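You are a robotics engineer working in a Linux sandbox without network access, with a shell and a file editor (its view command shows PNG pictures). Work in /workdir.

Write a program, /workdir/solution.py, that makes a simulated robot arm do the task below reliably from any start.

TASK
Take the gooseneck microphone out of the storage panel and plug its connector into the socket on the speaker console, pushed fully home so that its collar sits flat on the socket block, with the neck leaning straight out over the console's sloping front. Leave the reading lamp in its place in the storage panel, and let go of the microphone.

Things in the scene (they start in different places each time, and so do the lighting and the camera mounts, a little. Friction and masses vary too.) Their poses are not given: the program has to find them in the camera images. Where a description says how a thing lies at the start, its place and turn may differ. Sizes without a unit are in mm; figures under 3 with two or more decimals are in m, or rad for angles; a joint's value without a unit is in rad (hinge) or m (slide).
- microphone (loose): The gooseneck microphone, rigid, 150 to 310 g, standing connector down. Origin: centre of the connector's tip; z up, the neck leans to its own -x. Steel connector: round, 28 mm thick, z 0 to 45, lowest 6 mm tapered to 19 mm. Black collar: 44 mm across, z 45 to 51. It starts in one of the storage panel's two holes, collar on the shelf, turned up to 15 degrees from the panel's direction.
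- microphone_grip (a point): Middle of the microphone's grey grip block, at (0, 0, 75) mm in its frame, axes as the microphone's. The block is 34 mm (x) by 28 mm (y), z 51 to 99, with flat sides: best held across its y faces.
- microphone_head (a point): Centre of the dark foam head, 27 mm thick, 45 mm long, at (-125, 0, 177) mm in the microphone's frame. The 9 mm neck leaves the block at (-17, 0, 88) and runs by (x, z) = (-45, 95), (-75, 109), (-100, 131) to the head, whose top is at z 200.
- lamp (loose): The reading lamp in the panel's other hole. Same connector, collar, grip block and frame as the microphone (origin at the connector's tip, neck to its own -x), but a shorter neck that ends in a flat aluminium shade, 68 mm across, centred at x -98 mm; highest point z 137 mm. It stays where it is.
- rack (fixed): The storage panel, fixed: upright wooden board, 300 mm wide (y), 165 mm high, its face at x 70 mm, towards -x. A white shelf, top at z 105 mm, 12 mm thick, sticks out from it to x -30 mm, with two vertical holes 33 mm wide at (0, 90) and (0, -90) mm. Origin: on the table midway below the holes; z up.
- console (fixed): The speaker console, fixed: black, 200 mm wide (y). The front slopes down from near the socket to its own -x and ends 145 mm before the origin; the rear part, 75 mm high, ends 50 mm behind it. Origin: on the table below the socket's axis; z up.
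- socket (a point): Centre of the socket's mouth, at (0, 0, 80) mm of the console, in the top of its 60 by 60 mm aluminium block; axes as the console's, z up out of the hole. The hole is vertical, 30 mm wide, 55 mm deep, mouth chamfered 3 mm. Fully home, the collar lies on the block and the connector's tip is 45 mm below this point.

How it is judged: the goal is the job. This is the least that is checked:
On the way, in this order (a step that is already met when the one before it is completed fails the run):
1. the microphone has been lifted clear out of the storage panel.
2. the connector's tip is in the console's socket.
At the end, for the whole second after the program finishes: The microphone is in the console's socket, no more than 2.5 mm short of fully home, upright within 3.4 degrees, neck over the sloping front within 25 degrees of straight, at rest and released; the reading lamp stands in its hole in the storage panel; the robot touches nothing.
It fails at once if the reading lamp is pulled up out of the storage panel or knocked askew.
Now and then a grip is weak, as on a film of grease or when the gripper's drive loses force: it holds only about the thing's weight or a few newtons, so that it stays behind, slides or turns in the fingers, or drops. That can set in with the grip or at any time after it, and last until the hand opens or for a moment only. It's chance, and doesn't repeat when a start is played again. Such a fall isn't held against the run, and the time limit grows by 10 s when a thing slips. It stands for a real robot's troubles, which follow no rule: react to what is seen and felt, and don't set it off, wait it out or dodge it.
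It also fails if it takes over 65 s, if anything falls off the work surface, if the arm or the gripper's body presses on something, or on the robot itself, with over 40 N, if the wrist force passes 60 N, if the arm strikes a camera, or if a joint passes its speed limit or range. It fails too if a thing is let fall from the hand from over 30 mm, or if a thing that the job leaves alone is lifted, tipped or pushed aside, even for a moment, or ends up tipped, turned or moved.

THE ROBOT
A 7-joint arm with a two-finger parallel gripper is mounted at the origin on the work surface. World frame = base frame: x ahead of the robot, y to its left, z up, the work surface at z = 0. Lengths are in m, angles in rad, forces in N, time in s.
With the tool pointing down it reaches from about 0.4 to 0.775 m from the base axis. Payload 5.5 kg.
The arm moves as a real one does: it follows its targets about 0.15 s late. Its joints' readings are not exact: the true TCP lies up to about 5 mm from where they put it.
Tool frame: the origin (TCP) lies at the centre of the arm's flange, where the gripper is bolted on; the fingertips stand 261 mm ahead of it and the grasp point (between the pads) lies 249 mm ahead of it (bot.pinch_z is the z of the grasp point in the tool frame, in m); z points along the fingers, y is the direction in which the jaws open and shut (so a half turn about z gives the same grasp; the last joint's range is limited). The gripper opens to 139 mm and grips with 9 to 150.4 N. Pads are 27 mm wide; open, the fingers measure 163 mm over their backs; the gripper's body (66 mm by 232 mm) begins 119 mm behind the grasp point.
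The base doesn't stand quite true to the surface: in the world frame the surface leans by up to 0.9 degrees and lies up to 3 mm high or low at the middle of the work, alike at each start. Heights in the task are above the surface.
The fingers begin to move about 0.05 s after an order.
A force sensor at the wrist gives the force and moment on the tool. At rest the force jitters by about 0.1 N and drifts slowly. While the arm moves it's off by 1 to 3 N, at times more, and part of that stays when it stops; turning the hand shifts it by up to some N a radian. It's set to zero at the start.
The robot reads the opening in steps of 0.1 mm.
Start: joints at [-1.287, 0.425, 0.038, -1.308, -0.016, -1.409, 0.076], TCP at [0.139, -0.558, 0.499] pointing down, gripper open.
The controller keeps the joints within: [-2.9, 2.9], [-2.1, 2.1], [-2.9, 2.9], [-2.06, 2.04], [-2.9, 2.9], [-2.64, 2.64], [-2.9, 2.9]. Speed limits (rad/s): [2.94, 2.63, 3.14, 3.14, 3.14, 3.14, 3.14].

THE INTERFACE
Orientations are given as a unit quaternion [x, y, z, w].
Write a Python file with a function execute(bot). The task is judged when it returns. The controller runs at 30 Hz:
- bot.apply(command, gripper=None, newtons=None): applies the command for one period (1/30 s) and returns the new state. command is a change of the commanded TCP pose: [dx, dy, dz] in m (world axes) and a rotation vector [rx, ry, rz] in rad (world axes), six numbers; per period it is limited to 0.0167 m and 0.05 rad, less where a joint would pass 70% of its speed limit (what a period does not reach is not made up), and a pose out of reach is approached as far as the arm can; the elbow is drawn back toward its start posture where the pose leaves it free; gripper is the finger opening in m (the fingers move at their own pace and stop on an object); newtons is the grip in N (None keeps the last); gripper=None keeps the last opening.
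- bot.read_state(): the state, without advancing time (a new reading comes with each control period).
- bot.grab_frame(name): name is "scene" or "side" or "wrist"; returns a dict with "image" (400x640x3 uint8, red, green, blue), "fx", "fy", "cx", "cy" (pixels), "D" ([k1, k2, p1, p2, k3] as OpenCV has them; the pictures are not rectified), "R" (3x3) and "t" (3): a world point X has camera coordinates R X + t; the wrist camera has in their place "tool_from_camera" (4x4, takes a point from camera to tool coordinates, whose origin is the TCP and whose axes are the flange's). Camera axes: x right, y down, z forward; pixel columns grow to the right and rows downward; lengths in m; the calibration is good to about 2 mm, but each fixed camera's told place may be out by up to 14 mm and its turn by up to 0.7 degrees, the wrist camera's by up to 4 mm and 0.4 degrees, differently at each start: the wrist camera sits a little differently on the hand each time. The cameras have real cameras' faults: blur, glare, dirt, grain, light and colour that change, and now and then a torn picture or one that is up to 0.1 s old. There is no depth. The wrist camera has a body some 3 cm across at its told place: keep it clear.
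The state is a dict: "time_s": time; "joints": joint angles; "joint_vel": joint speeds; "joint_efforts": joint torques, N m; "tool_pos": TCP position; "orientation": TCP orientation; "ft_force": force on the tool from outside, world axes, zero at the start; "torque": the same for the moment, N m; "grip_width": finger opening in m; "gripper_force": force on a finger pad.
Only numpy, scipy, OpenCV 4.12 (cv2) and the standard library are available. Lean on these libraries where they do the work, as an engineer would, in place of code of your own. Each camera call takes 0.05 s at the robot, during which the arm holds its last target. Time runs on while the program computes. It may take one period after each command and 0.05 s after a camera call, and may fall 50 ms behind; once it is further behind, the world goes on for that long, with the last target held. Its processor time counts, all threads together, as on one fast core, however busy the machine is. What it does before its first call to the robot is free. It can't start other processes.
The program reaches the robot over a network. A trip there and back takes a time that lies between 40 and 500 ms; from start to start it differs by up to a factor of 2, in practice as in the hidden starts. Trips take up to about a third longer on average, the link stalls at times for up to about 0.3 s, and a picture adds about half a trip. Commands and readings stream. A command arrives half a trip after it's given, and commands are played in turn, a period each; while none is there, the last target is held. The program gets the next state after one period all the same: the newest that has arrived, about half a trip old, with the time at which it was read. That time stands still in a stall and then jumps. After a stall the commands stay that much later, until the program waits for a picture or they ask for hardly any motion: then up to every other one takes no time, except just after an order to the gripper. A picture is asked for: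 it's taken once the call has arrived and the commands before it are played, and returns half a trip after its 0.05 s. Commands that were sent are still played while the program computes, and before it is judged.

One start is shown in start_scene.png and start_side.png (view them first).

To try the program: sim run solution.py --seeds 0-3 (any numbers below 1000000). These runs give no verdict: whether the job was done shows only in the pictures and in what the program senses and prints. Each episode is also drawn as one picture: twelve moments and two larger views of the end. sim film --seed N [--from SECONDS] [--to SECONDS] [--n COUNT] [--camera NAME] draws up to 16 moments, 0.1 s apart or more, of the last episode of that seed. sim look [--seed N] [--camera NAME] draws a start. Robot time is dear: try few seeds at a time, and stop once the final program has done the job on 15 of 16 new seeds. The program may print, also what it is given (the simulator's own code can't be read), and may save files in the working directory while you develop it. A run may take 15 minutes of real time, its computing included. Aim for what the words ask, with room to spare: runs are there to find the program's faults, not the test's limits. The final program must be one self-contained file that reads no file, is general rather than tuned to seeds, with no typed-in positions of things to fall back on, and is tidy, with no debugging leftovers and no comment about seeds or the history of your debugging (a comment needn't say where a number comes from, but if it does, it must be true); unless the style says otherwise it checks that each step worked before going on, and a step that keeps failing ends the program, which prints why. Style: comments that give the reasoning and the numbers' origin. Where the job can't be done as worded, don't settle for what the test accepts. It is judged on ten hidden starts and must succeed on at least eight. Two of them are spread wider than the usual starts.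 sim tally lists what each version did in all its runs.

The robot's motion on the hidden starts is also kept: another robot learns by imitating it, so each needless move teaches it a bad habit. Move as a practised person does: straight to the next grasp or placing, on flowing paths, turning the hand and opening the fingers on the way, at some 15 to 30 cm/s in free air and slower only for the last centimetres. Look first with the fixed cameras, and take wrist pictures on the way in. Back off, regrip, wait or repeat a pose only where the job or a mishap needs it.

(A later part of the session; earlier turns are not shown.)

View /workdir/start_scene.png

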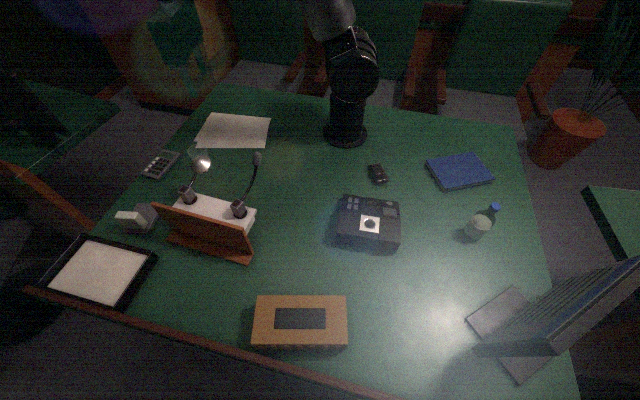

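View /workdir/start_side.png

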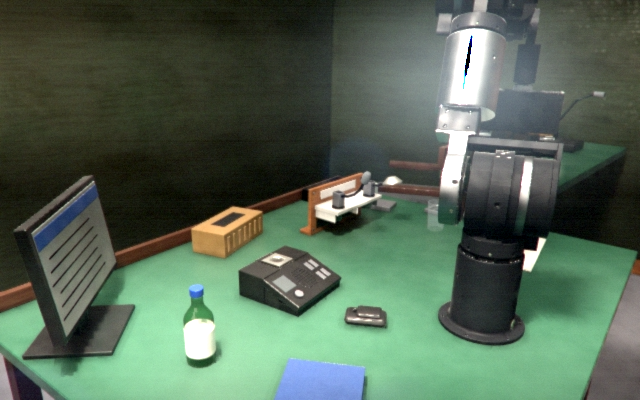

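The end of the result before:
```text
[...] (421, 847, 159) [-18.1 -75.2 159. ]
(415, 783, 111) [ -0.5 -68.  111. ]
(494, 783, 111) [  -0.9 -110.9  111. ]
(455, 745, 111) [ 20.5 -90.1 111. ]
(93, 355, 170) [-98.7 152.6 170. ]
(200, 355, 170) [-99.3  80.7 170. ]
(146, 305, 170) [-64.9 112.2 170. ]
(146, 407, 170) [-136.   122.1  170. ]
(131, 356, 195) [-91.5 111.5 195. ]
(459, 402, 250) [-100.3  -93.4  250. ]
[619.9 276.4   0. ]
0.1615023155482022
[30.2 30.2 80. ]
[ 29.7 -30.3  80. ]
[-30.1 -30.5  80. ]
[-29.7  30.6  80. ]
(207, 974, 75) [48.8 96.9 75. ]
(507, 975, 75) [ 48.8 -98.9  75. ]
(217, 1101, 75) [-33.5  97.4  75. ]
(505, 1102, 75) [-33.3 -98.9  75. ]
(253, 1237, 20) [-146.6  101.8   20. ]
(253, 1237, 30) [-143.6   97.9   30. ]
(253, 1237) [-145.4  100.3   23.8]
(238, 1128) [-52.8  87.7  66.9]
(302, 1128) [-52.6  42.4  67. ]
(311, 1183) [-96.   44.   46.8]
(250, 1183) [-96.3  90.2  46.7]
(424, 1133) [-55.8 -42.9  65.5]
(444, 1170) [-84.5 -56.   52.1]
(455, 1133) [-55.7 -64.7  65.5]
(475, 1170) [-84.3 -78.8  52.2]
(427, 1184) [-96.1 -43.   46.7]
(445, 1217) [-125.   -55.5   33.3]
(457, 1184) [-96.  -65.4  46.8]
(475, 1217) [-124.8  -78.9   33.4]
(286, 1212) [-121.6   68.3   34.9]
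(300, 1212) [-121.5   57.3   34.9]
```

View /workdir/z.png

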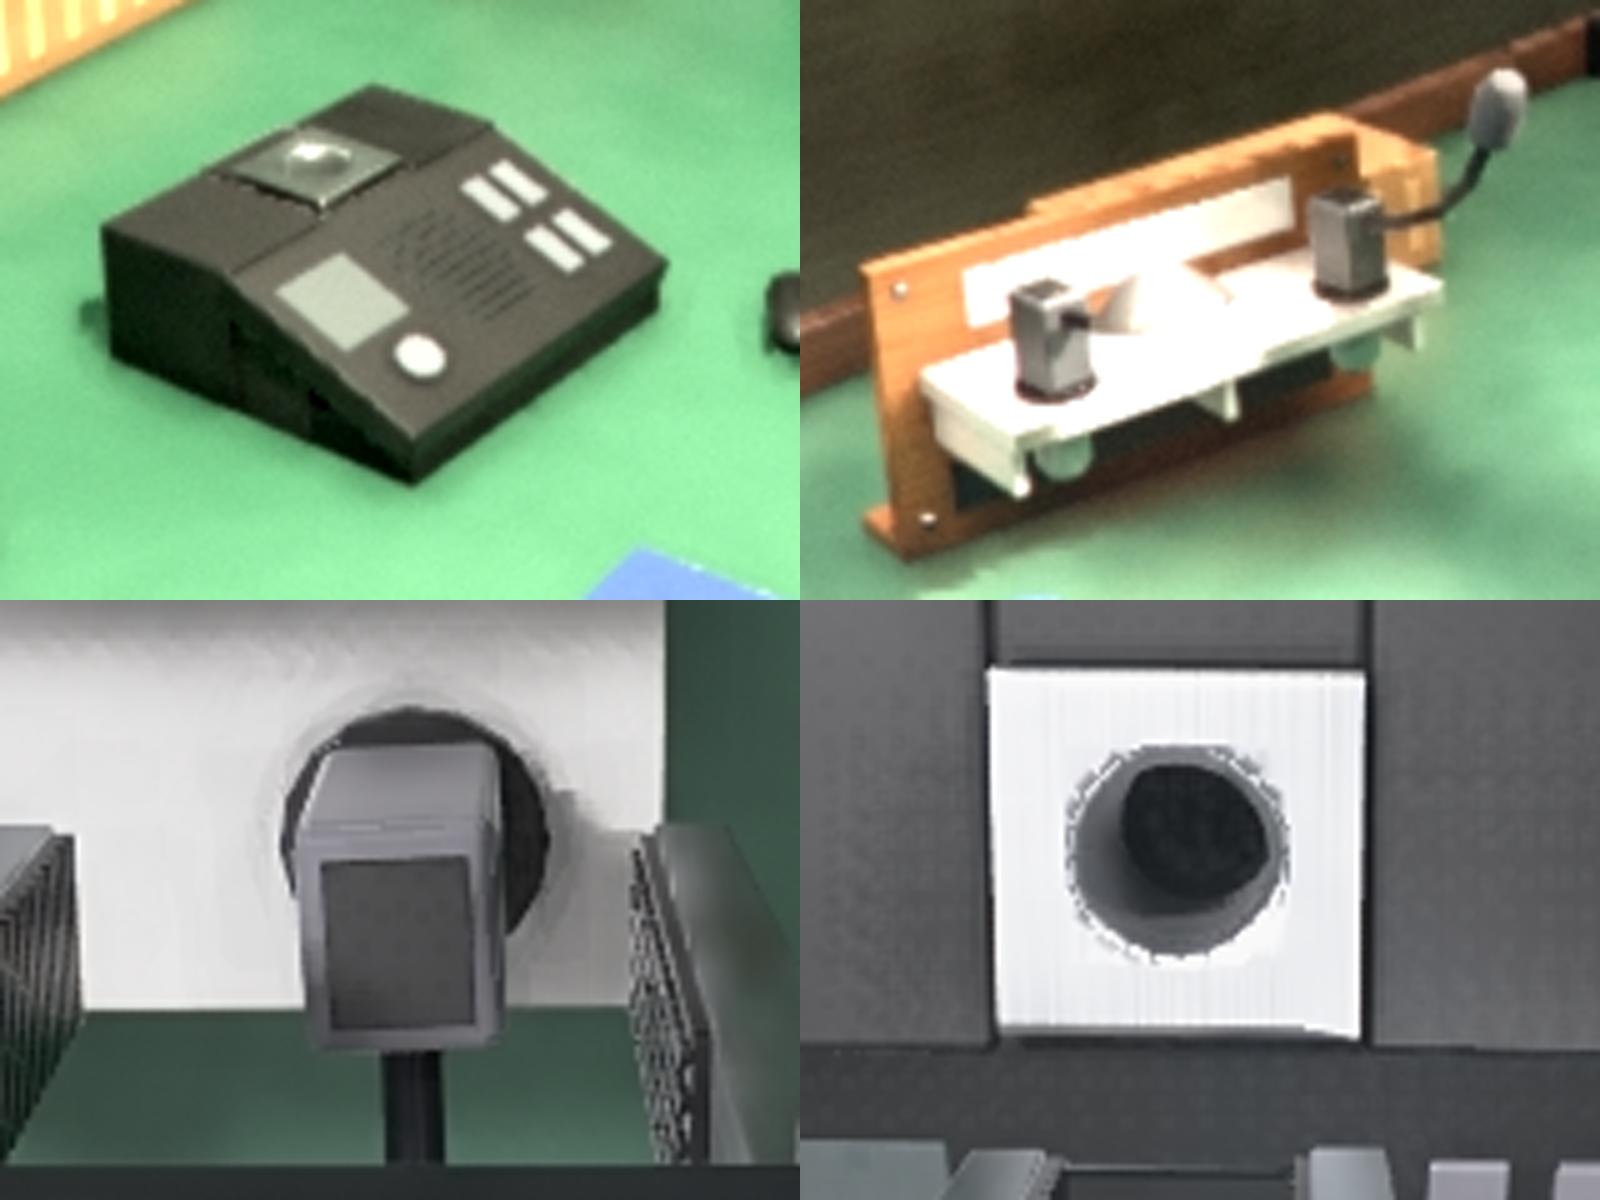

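```bash
cd /workdir; cat > vis.py <<'E'
import itertools

import cv2
import numpy as np
from scipy.optimize import least_squares
from scipy.spatial import ConvexHull
from scipy.spatial.transform import Rotation

cv2.setNumThreads(1)   # all threads' time is charged to the robot's clock
MM = 1e-3
DEG = np.pi / 180


# ------------------------------------------------------------------ geometry

def pose(xyz=(0, 0, 0), rotvec=(0, 0, 0)):
    T = np.eye(4)
    T[:3, :3] = cv2.Rodrigues(np.array(rotvec, float))[0]
    T[:3, 3] = xyz
    return T


def flat_pose(x, y, yaw, z=0.0):
    return pose((x, y, z), (0, 0, yaw))


def yaw_of(T):
    return np.arctan2(T[1, 0], T[0, 0])


def moved(T, points):
    return np.asarray(points) @ T[:3, :3].T + T[:3, 3]


def unit(v):
    return v / (np.linalg.norm(v, axis=-1, keepdims=True) + 1e-12)


inv = np.linalg.inv


def box(xs, ys, zs):
    return np.array(list(itertools.product(xs, ys, zs)), float)


def ring(centre, radius, axis=(0, 0, 1), n=16):
    """Corners of a circle; all axes used here lie in the x-z plane."""
    side = np.array([0.0, 1.0, 0.0])
    other = np.cross(side, unit(np.array(axis, float)))
    a = np.linspace(0, 2 * np.pi, n, endpoint=False)[:, None]
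    return np.array(centre) + radius * (np.cos(a) * other + np.sin(a) * side)


def rod(a, b, radius_a, radius_b=None, n=16):
    axis = np.subtract(b, a)
    return np.vstack([ring(a, radius_a, axis, n), ring(b, radius_b or radius_a, axis, n)])


def rectangle(xs, ys, height):
    """Outline on a surface whose z is height(x), anticlockwise seen from above."""
    return np.array([(xs[i], ys[j], height(xs[i])) for i, j in ((0, 0), (1, 0), (1, 1), (0, 1))], float)


class Shape:
    """Convex solids and outlines drawn on them (given in mm), as points along their edges."""

    def __init__(self, solids, outlines=(), spacing=4.0):
        edges, planes = [], []
        for corners in solids:
            hull = ConvexHull(corners)
            normals = hull.equations[:, :3]
            planes.append(np.unique(hull.equations.round(5), axis=0))
            for i, neighbours in enumerate(hull.neighbors):
                for k, j in enumerate(neighbours):
                    if i < j and normals[i] @ normals[j] < 0.999:
                        a, b = corners[np.delete(hull.simplices[i], k)]
                        edges.append((a, b, normals[i], normals[j]))
        for corners in outlines:
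            normal = unit(np.cross(corners[1] - corners[0], corners[2] - corners[1]))
            edges += [(a, b, normal, normal) for a, b in zip(corners, np.roll(corners, -1, axis=0))]
        rows = []
        for a, b, n1, n2 in edges:
            n = max(1, round(np.linalg.norm(b - a) / spacing))
            rows += [((a + (b - a) * (i + 0.5) / n) * MM, unit(b - a), n1, n2) for i in range(n)]
        self.points, self.tangents, self.n1, self.n2 = np.array(rows).transpose(1, 0, 2)
        # Facets of round parts meet at 45 degrees or less and show only in outline.
        bend = np.sum(self.n1 * self.n2, axis=1)
        self.sharp = (bend < 0.6) | (bend > 0.9999)
        self.planes = np.vstack(planes) * [1, 1, 1, MM]
        self.first_plane = np.cumsum([0] + [len(p) for p in planes[:-1]])

    def hides(self, points, eye, grow=-0.4 * MM):
        """Which points' lines of sight pass through a solid. The default shrinks the solids
        a little, so that they do not hide their own edges."""
        normals, offsets = self.planes[:, :3], self.planes[:, 3] - grow
        at_point = (points @ normals.T + offsets).astype(np.float32)
        rate = (normals @ eye + offsets).astype(np.float32) - at_point
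        crossing = -at_point / np.where(np.abs(rate) < 1e-9, 1e-9, rate)
        enters = np.maximum.reduceat(np.where(rate <= -1e-9, crossing, 0), self.first_plane, axis=1)
        leaves = np.minimum.reduceat(np.where(rate > -1e-9, crossing, 1), self.first_plane, axis=1)
        return np.any(np.maximum(enters, 0) < np.minimum(leaves, 1), axis=1)

    def seen_edges(self, eye):
        sight = eye - self.points
        front1, front2 = np.sum(sight * self.n1, axis=1) > 0, np.sum(sight * self.n2, axis=1) > 0
        index = np.flatnonzero((front1 != front2) | (front1 & self.sharp))
        index = index[~self.hides(self.points[index], eye)]
        return self.points[index], self.tangents[index]


# Sizes are the task's. Those it does not give (board thickness and foot, shelf width, the caps on
# the grip blocks, the shade's height, the console's front and its controls, the fingers) were
# measured in wrist pictures.
def slope(x):
    return 77 + (x + 31) * 53 / 114


PLUG = [rod((0, 0, 6), (0, 0, 45), 14), rod((0, 0, 0), (0, 0, 6), 9.5, 14),
        rod((0, 0, 45), (0, 0, 51), 22), box((-17, 17), (-14, 14), (51, 99))]
CAP = [rectangle((-13, 13), (-10.3, 10.3), lambda x: 99.5)]
NECK = [(-17, 0, 88), (-45, 0, 95), (-75, 0, 109), (-100, 0, 131), (-116, 0, 159)]
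HEAD = np.vstack([ring(np.array([-125, 0, 177]) + s * np.array([-0.45, 0, 0.89]), r, (-0.45, 0, 0.89), 12)
                  for s, r in ((-22, 6), (-17, 11), (-9, 13.5), (9, 13.5), (17, 11), (22, 6))])
MIC = Shape(PLUG + [rod(a, b, 4.5, n=8) for a, b in zip(NECK, NECK[1:])] + [HEAD], CAP, 3)
LAMP = Shape(PLUG + [rod((-17, 0, 88), (-68, 0, 108), 4.5, n=8), rod((-98, 0, 110), (-98, 0, 135), 34, 14)], CAP, 3)
RACK = Shape([box((70, 81), (-150, 150), (10, 165)), box((70, 120), (-150, 150), (0, 10)),
              box((-30, 70), (-131, 131), (93, 105))], spacing=8)
CONSOLE = Shape(
    [np.vstack([box((-33, 50), (-99, 99), (0, 75)), box((-145,), (-99, 99), (0, 24))]),
     box((-30, 30), (-30, 30), (74, 80))],
    [ring((0, 0, 80), 17), rectangle((-96, -53), (43, 89), slope)]
    + [rectangle(xs, ys, slope) for xs in ((-125, -96), (-85, -56)) for ys in ((-79, -65), (-56, -43))],
    spacing=5)


# -------------------------------------------------------------------- vision

class View:
    """One rectified picture, with its camera's pose and its edges sorted by direction."""
    DIRECTIONS = 8

    def __init__(self, frame, camera, blur=0.8):
        self.camera = camera
        self.K = np.array([[frame["fx"], 0, frame["cx"]], [0, frame["fy"], frame["cy"]], [0, 0, 1]])
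        self.image = cv2.undistort(frame["image"], self.K, np.array(frame["D"], float))
        # The square root evens out the contrast of edges in light and in shade.
        smooth = cv2.GaussianBlur(cv2.sqrt(self.image.astype(np.float32) + 4), (0, 0), blur)
        gx, gy = (cv2.Sobel(smooth, cv2.CV_32F, *d, scale=1 / 8) for d in ((1, 0), (0, 1)))
        mean = np.full((1, 3), 1 / 3, np.float32)
        self.tensor = cv2.merge([cv2.transform(g, mean) for g in (gx * gx, gx * gy, gy * gy)])
        # Most of a picture is plain, so its median gradient is the grain that an edge has to beat.
        self.grain = 0.05 + 1.5 * np.sqrt(np.median(self.tensor[:280:4, ::4, 0] + self.tensor[:280:4, ::4, 2]))
        self.blockers = []   # (shape, pose) of things that may stand in the line of sight
        self._maps = {}

    def project(self, points):
        p = moved(inv(self.camera), points) @ self.K.T
        return p[..., :2] / np.maximum(p[..., 2:], 1e-3)

    def normals(self, points, tangents):
        along = unit(self.project(points + tangents * MM) - self.project(points))
        return along[..., ::-1] * [1, -1]

    def edges_of(self, shape, T, limit=None):
        """The shape's edge points that this camera sees at pose T, in the shape's frame."""
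        eye = self.camera[:3, 3]
        local_eye = moved(inv(T), eye)
        points, tangents = shape.seen_edges(local_eye)
        world = moved(T, points)
        pixels = self.project(world)
        keep = np.all((pixels > 6) & (pixels < np.array(self.image.shape[1::-1]) - 7), axis=1)
        # An edge seen end-on has no direction in the picture.
        keep &= np.abs(np.sum(unit(local_eye - points) * tangents, axis=1)) < 0.97
        for other, T_other in self.blockers:
            if other is not shape:
                back = inv(T_other)
                keep &= ~other.hides(moved(back, world), moved(back, eye), grow=1 * MM)
        index = np.flatnonzero(keep)
        if limit and len(index) > limit:
            index = index[np.linspace(0, len(index) - 1, limit).astype(int)]
        return points[index], tangents[index]

    def strength(self, across_sq, along_sq):
        """0 for grain or an edge that runs the wrong way, towards 1 for a clear edge."""
        g = np.maximum(np.sqrt(np.maximum(across_sq, 0)) - 1.5 * np.sqrt(np.maximum(along_sq, 0)), 0)
        return g * g / (g * g + np.float32(self.grain ** 2))

    def edge_maps(self, slack):
        """Edge strength for each direction, spread by slack pixels to suit a coarse search."""
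        if slack not in self._maps:
            maps = []
            for a in np.arange(self.DIRECTIONS) * np.pi / self.DIRECTIONS:
                c, s = np.cos(a), np.sin(a)
                m = self.strength(*cv2.split(cv2.transform(self.tensor, np.array([[c * c, 2 * c * s, s * s], [s * s, -2 * c * s, c * c]]))))
                m = cv2.blur(cv2.dilate(m, np.ones((2 * slack - 1,) * 2, np.uint8)), (3, 3))
                # Busy patches match anything: count only what stands out from the surroundings.
                maps.append(m - 0.7 * cv2.blur(m, (21, 21)))
            self._maps[slack] = np.array(maps)
        return self._maps[slack]

    def shift_scores(self, shape, T, shifts, slack, limit=120):
        """How well the shape's edges match when pose T is moved by each of the shifts."""
        points, tangents = self.edges_of(shape, T, limit)
        if len(points) < 10:
            return np.zeros(len(shifts))
        world = moved(T, points)
        n = self.normals(world, tangents @ T[:3, :3].T)
        direction = np.round(np.arctan2(n[:, 1], n[:, 0]) / np.pi * self.DIRECTIONS).astype(np.int32) % self.DIRECTIONS
        to_pixels = self.K @ self.camera[:3, :3].T
        base = ((world - self.camera[:3, 3]) @ to_pixels.T).astype(np.float32)
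        step = (shifts @ to_pixels.T).astype(np.float32)
        u, v, w = (step[:, i, None] + base[:, i] for i in range(3))
        maps = self.edge_maps(slack)
        _, rows, columns = maps.shape
        u = np.clip(u / w + 0.5, 0, columns - 1).astype(np.int32)
        v = np.clip(v / w + 0.5, 0, rows - 1).astype(np.int32)
        return maps.take((direction * rows + v) * columns + u).mean(axis=1)

    def nearest_edges(self, pixels, normals, reach):
        """Distance along each normal to the best edge within reach pixels, and its strength."""
        steps = np.arange(-reach - 0.5, reach + 0.75, 0.5)
        grid = (pixels[:, None] + normals[:, None] * steps[:, None]).astype(np.float32)
        xx, xy, yy = cv2.split(cv2.remap(self.tensor, grid, None, cv2.INTER_CUBIC))
        c, s = normals[:, :1], normals[:, 1:]
        across = c * c * xx + 2 * c * s * xy + s * s * yy
        strength = self.strength(across, xx + yy - across)[:, 1:-1]
        before, here, after = across[:, :-2], across[:, 1:-1], across[:, 2:]
        strength = strength * ((here >= before) & (here > after))
        best = np.arange(len(pixels)), np.argmax(strength * np.exp(-0.5 * (steps[1:-1] / reach) ** 2), axis=1)
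        top = 0.25 * (after - before)[best] / np.maximum((2 * here - before - after)[best], 1e-9)
        return steps[1:-1][best[1]] + np.clip(top, -0.5, 0.5), strength[best]


def grid(half_width, step):
    axis = np.arange(-half_width, half_width + step / 2, step)
    return box(axis, axis, [0])


def search(view, shape, T, shifts, turns, slack):
    """Best match among the shifts of pose T and its turns about its own z: (score, pose)."""
    turned = [T @ flat_pose(0, 0, turn) for turn in turns]
    scores = np.array([view.shift_scores(shape, t, shifts, slack) for t in turned])
    i, j = np.unravel_index(np.argmax(scores), scores.shape)
    return scores[i, j], pose(shifts[j]) @ turned[i]


def refine(views, shape, T, spread, prior=None, pivot=(0, 0, 0), reaches=(4, 2.5, 1.5)):
    """Least-squares fit of pose T to the pictures' edges. spread is how far the pose may be from
    prior (one standard deviation; shifts, then turns about pivot, in the shape's axes).
    Returns the pose and the share of the shape's edges that were found where it puts them."""
    prior = T if prior is None else prior
    centre = prior @ pose(pivot)
    offset = inv(centre) @ T @ pose(pivot)
    spread = np.array(spread)
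    x = np.r_[offset[:3, 3], Rotation.from_matrix(offset[:3, :3]).as_rotvec()] / spread

    def placed(x):
        return centre @ pose(x[:3] * spread[:3], x[3:] * spread[3:]) @ pose(np.negative(pivot))

    seen = [(view, *view.edges_of(shape, T, 350)) for view in views]
    seen = [s for s in seen if len(s[1]) >= 10]
    if not seen:
        return T, 0.0

    def matches(T, reach):
        for view, points, tangents in seen:
            world = moved(T, points)
            pixels, normals = view.project(world), view.normals(world, tangents @ T[:3, :3].T)
            distance, strength = view.nearest_edges(pixels, normals, reach)
            yield view, points, normals, pixels + normals * distance[:, None], distance, strength

    for reach in reaches:
        found = list(matches(placed(x), reach))

        def misfit(x):
            T = placed(x)
            rows = []
            for view, points, normals, targets, _, strength in found:
                error = np.sum((view.project(moved(T, points)) - targets) * normals, axis=1)
                # Grows slowly beyond a fraction of the reach, so that wrong matches count little.
                rows.append(strength * np.arcsinh(error * 3 / reach) * reach / 3 / (1 + (error / reach) ** 2) ** 0.25)
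            return np.concatenate(rows + [x])

        x = least_squares(misfit, x + 1e-3, method="lm", max_nfev=22).x
    T = placed(x)
    return T, np.mean(np.concatenate([strength * np.exp(-0.5 * distance ** 2) for *_, distance, strength in matches(T, 2)]))


def fixed_view(frames):
    """Averaging a fixed camera's pictures halves the grain and the harm of a torn one."""
    frame = dict(frames[0], image=np.mean([f["image"] for f in frames], axis=0, dtype=np.float32))
    camera = np.eye(4)
    camera[:3, :3], camera[:3, 3] = frame["R"], frame["t"]
    return View(frame, inv(camera))


ON_TABLE = (0.02, 0.02, 1e-4, 1e-4, 1e-4, 0.2)


def find_fixture(view, shape):
    """Search everything the arm can reach ahead of it for the panel or the console."""
    tile = grid(0.09, 0.012)
    candidates = []
    for x, y in itertools.product((0.36, 0.55, 0.74), np.arange(-3, 4) * 0.19):
        if 0.3 < np.hypot(x, y) < 0.88:
            candidates.append(search(view, shape, flat_pose(x, y, 0), tile, np.arange(-54, 55, 9) * DEG, 2))
    candidates.sort(key=lambda c: -c[0])
    out=[]
    for s,T in candidates[:4]:
        s2,T=search(view, shape, T, grid(0.012, 0.003), np.arange(-6, 7, 2) * DEG, 1)
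        out.append((s,s2,*refine([view], shape, T, ON_TABLE,reaches=(2,1.5))))
    return out
E
cat > tv.py <<'E'
from vis import *
import pickle,glob,time
def draw(im,view,shape,T,col,k=1,o=(0,0)):
    p,_=view.edges_of(shape,T)
    for u in (view.project(moved(T,p))+.5-o)*k-.5: cv2.circle(im,(int(u[0]*8),int(u[1]*8)),6,col,-1,cv2.LINE_AA,3)
if __name__=='__main__':
  P=[pickle.load(open(f,'rb')) for f in sorted(glob.glob('d/p*.pkl'))]
  ims=[]
  for i,p in enumerate(P):
    t=time.process_time();v=fixed_view(p['scene']);im=cv2.resize(v.image[120:340,130:510,::-1].astype('u1'),None,fx=1.25,fy=1.25)
    for sh in (RACK,CONSOLE):
        o=find_fixture(v,sh); o.sort(key=lambda c:-c[1]);T=o[0][2]
        print(i,np.round(T[:2,3],3),round(np.hypot(*T[:2,3]),2),round(yaw_of(T)/DEG),[(round(float(c[0]),2),round(float(c[1]),2),round(float(c[3]),2),int(np.linalg.norm(c[2][:3,3]-T[:3,3])*1e3)) for c in o],round(time.process_time()-t,2))
        draw(im,v,sh,T,(0,0,255),1.25,(130,120))
    ims.append(im)
  cv2.imwrite('z.png',np.vstack([np.hstack(ims[i:i+4]) for i in range(0,24,4)]))
E
OMP_NUM_THREADS=1 python3 tv.py
```

View /workdir/z.png

```text
0 [ 0.614 -0.253] 0.66 2 [(0.53, 0.57, 0.7, 0), (0.3, 0.3, 0.43, 56), (0.27, 0.2, 0.29, 576), (0.24, 0.19, 0.22, 551)] 0.63
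0 [0.472 0.254] 0.54 0 [(0.61, 0.53, 0.72, 0), (0.25, 0.21, 0.27, 599), (0.24, 0.19, 0.27, 68), (0.24, 0.15, 0.22, 757)] 1.0
1 [0.523 0.279] 0.59 -11 [(0.23, 0.35, 0.42, 0), (0.36, 0.34, 0.42, 0), (0.24, 0.21, 0.29, 323), (0.25, 0.19, 0.3, 590)] 0.57
1 [ 0.6   -0.277] 0.66 7 [(0.46, 0.41, 0.63, 0), (0.32, 0.4, 0.63, 0), (0.19, 0.14, 0.21, 366), (0.17, 0.11, 0.18, 858)] 0.93
2 [0.564 0.157] 0.59 -9 [(0.51, 0.58, 0.79, 0), (0.27, 0.37, 0.52, 55), (0.27, 0.25, 0.3, 417), (0.24, 0.21, 0.34, 297)] 0.58
2 [ 0.486 -0.269] 0.56 -13 [(0.5, 0.52, 0.78, 0), (0.28, 0.37, 0.77, 0), (0.27, 0.19, 0.29, 395), (0.22, 0.19, 0.24, 97)] 1.04
3 [ 0.547 -0.278] 0.61 10 [(0.55, 0.55, 0.69, 0), (0.41, 0.55, 0.69, 0), (0.28, 0.27, 0.34, 551), (0.27, 0.23, 0.3, 589)] 0.7
3 [0.626 0.275] 0.68 9 [(0.5, 0.47, 0.7, 0), (0.26, 0.42, 0.7, 0), (0.27, 0.22, 0.39, 15), (0.23, 0.14, 0.18, 735)] 1.18
4 [ 0.507 -0.281] 0.58 -5 [(0.4, 0.43, 0.54, 0), (0.37, 0.43, 0.53, 0), (0.25, 0.26, 0.39, 479), (0.27, 0.26, 0.37, 457)] 0.58
4 [0.676 0.117] 0.69 -12 [(0.42, 0.45, 0.68, 0), (0.23, 0.16, 0.2, 602), (0.2, 0.11, 0.21, 531), (0.2, 0.09, 0.15, 642)] 1.12
5 [0.474 0.215] 0.52 -7 [(0.55, 0.57, 0.71, 0), (0.27, 0.37, 0.46, 60), (0.28, 0.24, 0.29, 426), (0.25, 0.21, 0.28, 444)] 0.6
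5 [ 0.563 -0.198] 0.6 -7 [(0.49, 0.51, 0.71, 0), (0.24, 0.18, 0.29, 383), (0.24, 0.16, 0.21, 473), (0.21, 0.15, 0.21, 130)] 1.1
6 [0.537 0.303] 0.62 -3 [(0.44, 0.45, 0.59, 0), (0.28, 0.33, 0.43, 16), (0.22, 0.16, 0.26, 374), (0.23, 0.16, 0.23, 321)] 0.63
6 [ 0.625 -0.177] 0.65 -4 [(0.45, 0.47, 0.69, 0), (0.21, 0.18, 0.3, 27), (0.21, 0.17, 0.24, 469), (0.21, 0.16, 0.22, 575)] 1.2
7 [0.516 0.227] 0.56 6 [(0.48, 0.55, 0.75, 0), (0.31, 0.31, 0.46, 57), (0.28, 0.29, 0.36, 449), (0.23, 0.2, 0.43, 420)] 0.65
7 [ 0.552 -0.227] 0.6 -3 [(0.46, 0.5, 0.73, 0), (0.24, 0.19, 0.28, 421), (0.19, 0.16, 0.23, 702), (0.19, 0.14, 0.2, 49)] 1.19
8 [ 0.553 -0.109] 0.56 -7 [(0.47, 0.54, 0.74, 0), (0.34, 0.46, 0.74, 0), (0.29, 0.29, 0.46, 293), (0.29, 0.28, 0.32, 265)] 0.62
8 [0.557 0.237] 0.61 9 [(0.56, 0.58, 0.82, 0), (0.23, 0.19, 0.3, 68), (0.22, 0.19, 0.26, 416), (0.25, 0.17, 0.22, 653)] 1.03
9 [ 0.645 -0.164] 0.67 6 [(0.45, 0.52, 0.7, 0), (0.44, 0.52, 0.7, 0), (0.28, 0.28, 0.4, 60), (0.26, 0.24, 0.28, 440)] 0.62
9 [0.557 0.272] 0.62 12 [(0.46, 0.45, 0.71, 0), (0.23, 0.35, 0.71, 0), (0.22, 0.2, 0.24, 312), (0.21, 0.16, 0.19, 456)] 1.13
10 [ 0.548 -0.298] 0.62 -4 [(0.44, 0.55, 0.68, 0), (0.41, 0.51, 0.68, 0), (0.24, 0.21, 0.28, 939), (0.24, 0.2, 0.3, 475)] 0.56
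10 [0.506 0.16 ] 0.53 2 [(0.58, 0.52, 0.75, 0), (0.27, 0.19, 0.25, 155), (0.25, 0.17, 0.22, 562), (0.22, 0.16, 0.31, 620)] 0.96
11 [ 0.606 -0.119] 0.62 -8 [(0.54, 0.59, 0.75, 0), (0.33, 0.34, 0.47, 90), (0.34, 0.29, 0.31, 463), (0.29, 0.28, 0.36, 237)] 0.47
11 [0.555 0.28 ] 0.62 -11 [(0.59, 0.57, 0.78, 0), (0.37, 0.57, 0.78, 0), (0.23, 0.18, 0.24, 447), (0.2, 0.14, 0.21, 387)] 0.95
12 [0.603 0.237] 0.65 -11 [(0.52, 0.56, 0.77, 0), (0.32, 0.36, 0.52, 55), (0.28, 0.24, 0.3, 570), (0.25, 0.22, 0.45, 372)] 0.67
12 [ 0.391 -0.265] 0.47 -10 [(0.53, 0.5, 0.77, 0), (0.28, 0.3, 0.76, 0), (0.28, 0.2, 0.32, 524), (0.23, 0.18, 0.27, 65)] 1.21
13 [ 0.558 -0.155] 0.58 -6 [(0.46, 0.52, 0.67, 0), (0.35, 0.31, 0.29, 365), (0.29, 0.27, 0.29, 453), (0.29, 0.27, 0.28, 441)] 0.67
13 [0.517 0.233] 0.57 -14 [(0.55, 0.57, 0.84, 0), (0.26, 0.21, 0.32, 57), (0.25, 0.16, 0.24, 627), (0.23, 0.14, 0.17, 546)] 1.2
14 [0.577 0.184] 0.61 -11 [(0.52, 0.56, 0.71, 0), (0.24, 0.26, 0.38, 282), (0.27, 0.25, 0.32, 318), (0.27, 0.25, 0.31, 227)] 0.65
14 [ 0.533 -0.129] 0.55 -5 [(0.48, 0.5, 0.74, 0), (0.26, 0.23, 0.45, 19), (0.26, 0.21, 0.28, 280), (0.26, 0.21, 0.26, 367)] 1.03
15 [0.52  0.321] 0.61 5 [(0.46, 0.54, 0.66, 0), (0.29, 0.34, 0.46, 55), (0.24, 0.2, 0.23, 232), (0.24, 0.19, 0.41, 338)] 0.68
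15 [ 0.624 -0.144] 0.64 13 [(0.37, 0.36, 0.53, 0), (0.25, 0.24, 0.35, 421), (0.24, 0.21, 0.31, 515), (0.22, 0.16, 0.27, 506)] 1.1
16 [ 0.591 -0.23 ] 0.63 -6 [(0.4, 0.37, 0.56, 0), (0.24, 0.2, 0.3, 356), (0.26, 0.2, 0.3, 262), (0.21, 0.18, 0.31, 57)] 0.44
16 [0.613 0.09 ] 0.62 7 [(0.33, 0.47, 0.74, 0), (0.51, 0.47, 0.74, 0), (0.19, 0.14, 0.21, 337), (0.19, 0.13, 0.25, 131)] 0.82
17 [0.537 0.245] 0.59 -9 [(0.48, 0.45, 0.61, 0), (0.3, 0.29, 0.37, 47), (0.23, 0.18, 0.28, 568), (0.23, 0.17, 0.25, 442)] 0.61
17 [ 0.607 -0.315] 0.68 -9 [(0.53, 0.48, 0.74, 0), (0.29, 0.22, 0.37, 37), (0.23, 0.19, 0.3, 492), (0.21, 0.17, 0.25, 191)] 1.12
18 [ 0.651 -0.141] 0.67 -10 [(0.28, 0.52, 0.67, 0), (0.53, 0.51, 0.67, 0), (0.36, 0.35, 0.48, 48), (0.27, 0.23, 0.29, 221)] 0.7
18 [0.48  0.115] 0.49 2 [(0.57, 0.52, 0.76, 0), (0.23, 0.19, 0.3, 59), (0.24, 0.19, 0.26, 141), (0.22, 0.16, 0.25, 391)] 1.25
19 [ 0.576 -0.195] 0.61 -10 [(0.54, 0.52, 0.7, 0), (0.32, 0.27, 0.29, 420), (0.28, 0.23, 0.28, 261), (0.26, 0.2, 0.27, 825)] 0.66
19 [0.529 0.155] 0.55 2 [(0.54, 0.56, 0.81, 0), (0.23, 0.2, 0.31, 59), (0.22, 0.17, 0.22, 410), (0.21, 0.14, 0.2, 604)] 1.19
20 [ 0.553 -0.34 ] 0.65 0 [(0.52, 0.47, 0.68, 0), (0.3, 0.29, 0.45, 49), (0.27, 0.26, 0.43, 388), (0.27, 0.23, 0.33, 596)] 0.64
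20 [0.455 0.201] 0.5 13 [(0.52, 0.57, 0.79, 0), (0.51, 0.56, 0.79, 0), (0.22, 0.18, 0.25, 584), (0.21, 0.15, 0.17, 671)] 1.15
21 [0.618 0.226] 0.66 -9 [(0.48, 0.56, 0.8, 0), (0.28, 0.35, 0.5, 51), (0.27, 0.28, 0.39, 211), (0.29, 0.22, 0.33, 249)] 0.65
21 [ 0.637 -0.228] 0.68 -11 [(0.46, 0.42, 0.63, 0), (0.28, 0.4, 0.63, 0), (0.25, 0.21, 0.35, 403), (0.22, 0.14, 0.21, 478)] 1.2
22 [ 0.6   -0.207] 0.63 3 [(0.48, 0.54, 0.7, 0), (0.28, 0.31, 0.47, 306), (0.28, 0.27, 0.29, 508), (0.27, 0.25, 0.29, 530)] 0.69
22 [0.476 0.251] 0.54 9 [(0.53, 0.52, 0.75, 0), (0.27, 0.22, 0.32, 38), (0.24, 0.19, 0.31, 60), (0.23, 0.15, 0.18, 728)] 1.25
23 [ 0.582 -0.176] 0.61 10 [(0.56, 0.59, 0.77, 0), (0.3, 0.32, 0.4, 78), (0.28, 0.27, 0.46, 301), (0.26, 0.22, 0.28, 554)] 0.62
23 [0.455 0.334] 0.56 8 [(0.55, 0.57, 0.82, 0), (0.54, 0.56, 0.82, 0), (0.25, 0.22, 0.28, 488), (0.24, 0.2, 0.3, 58)] 1.11
```

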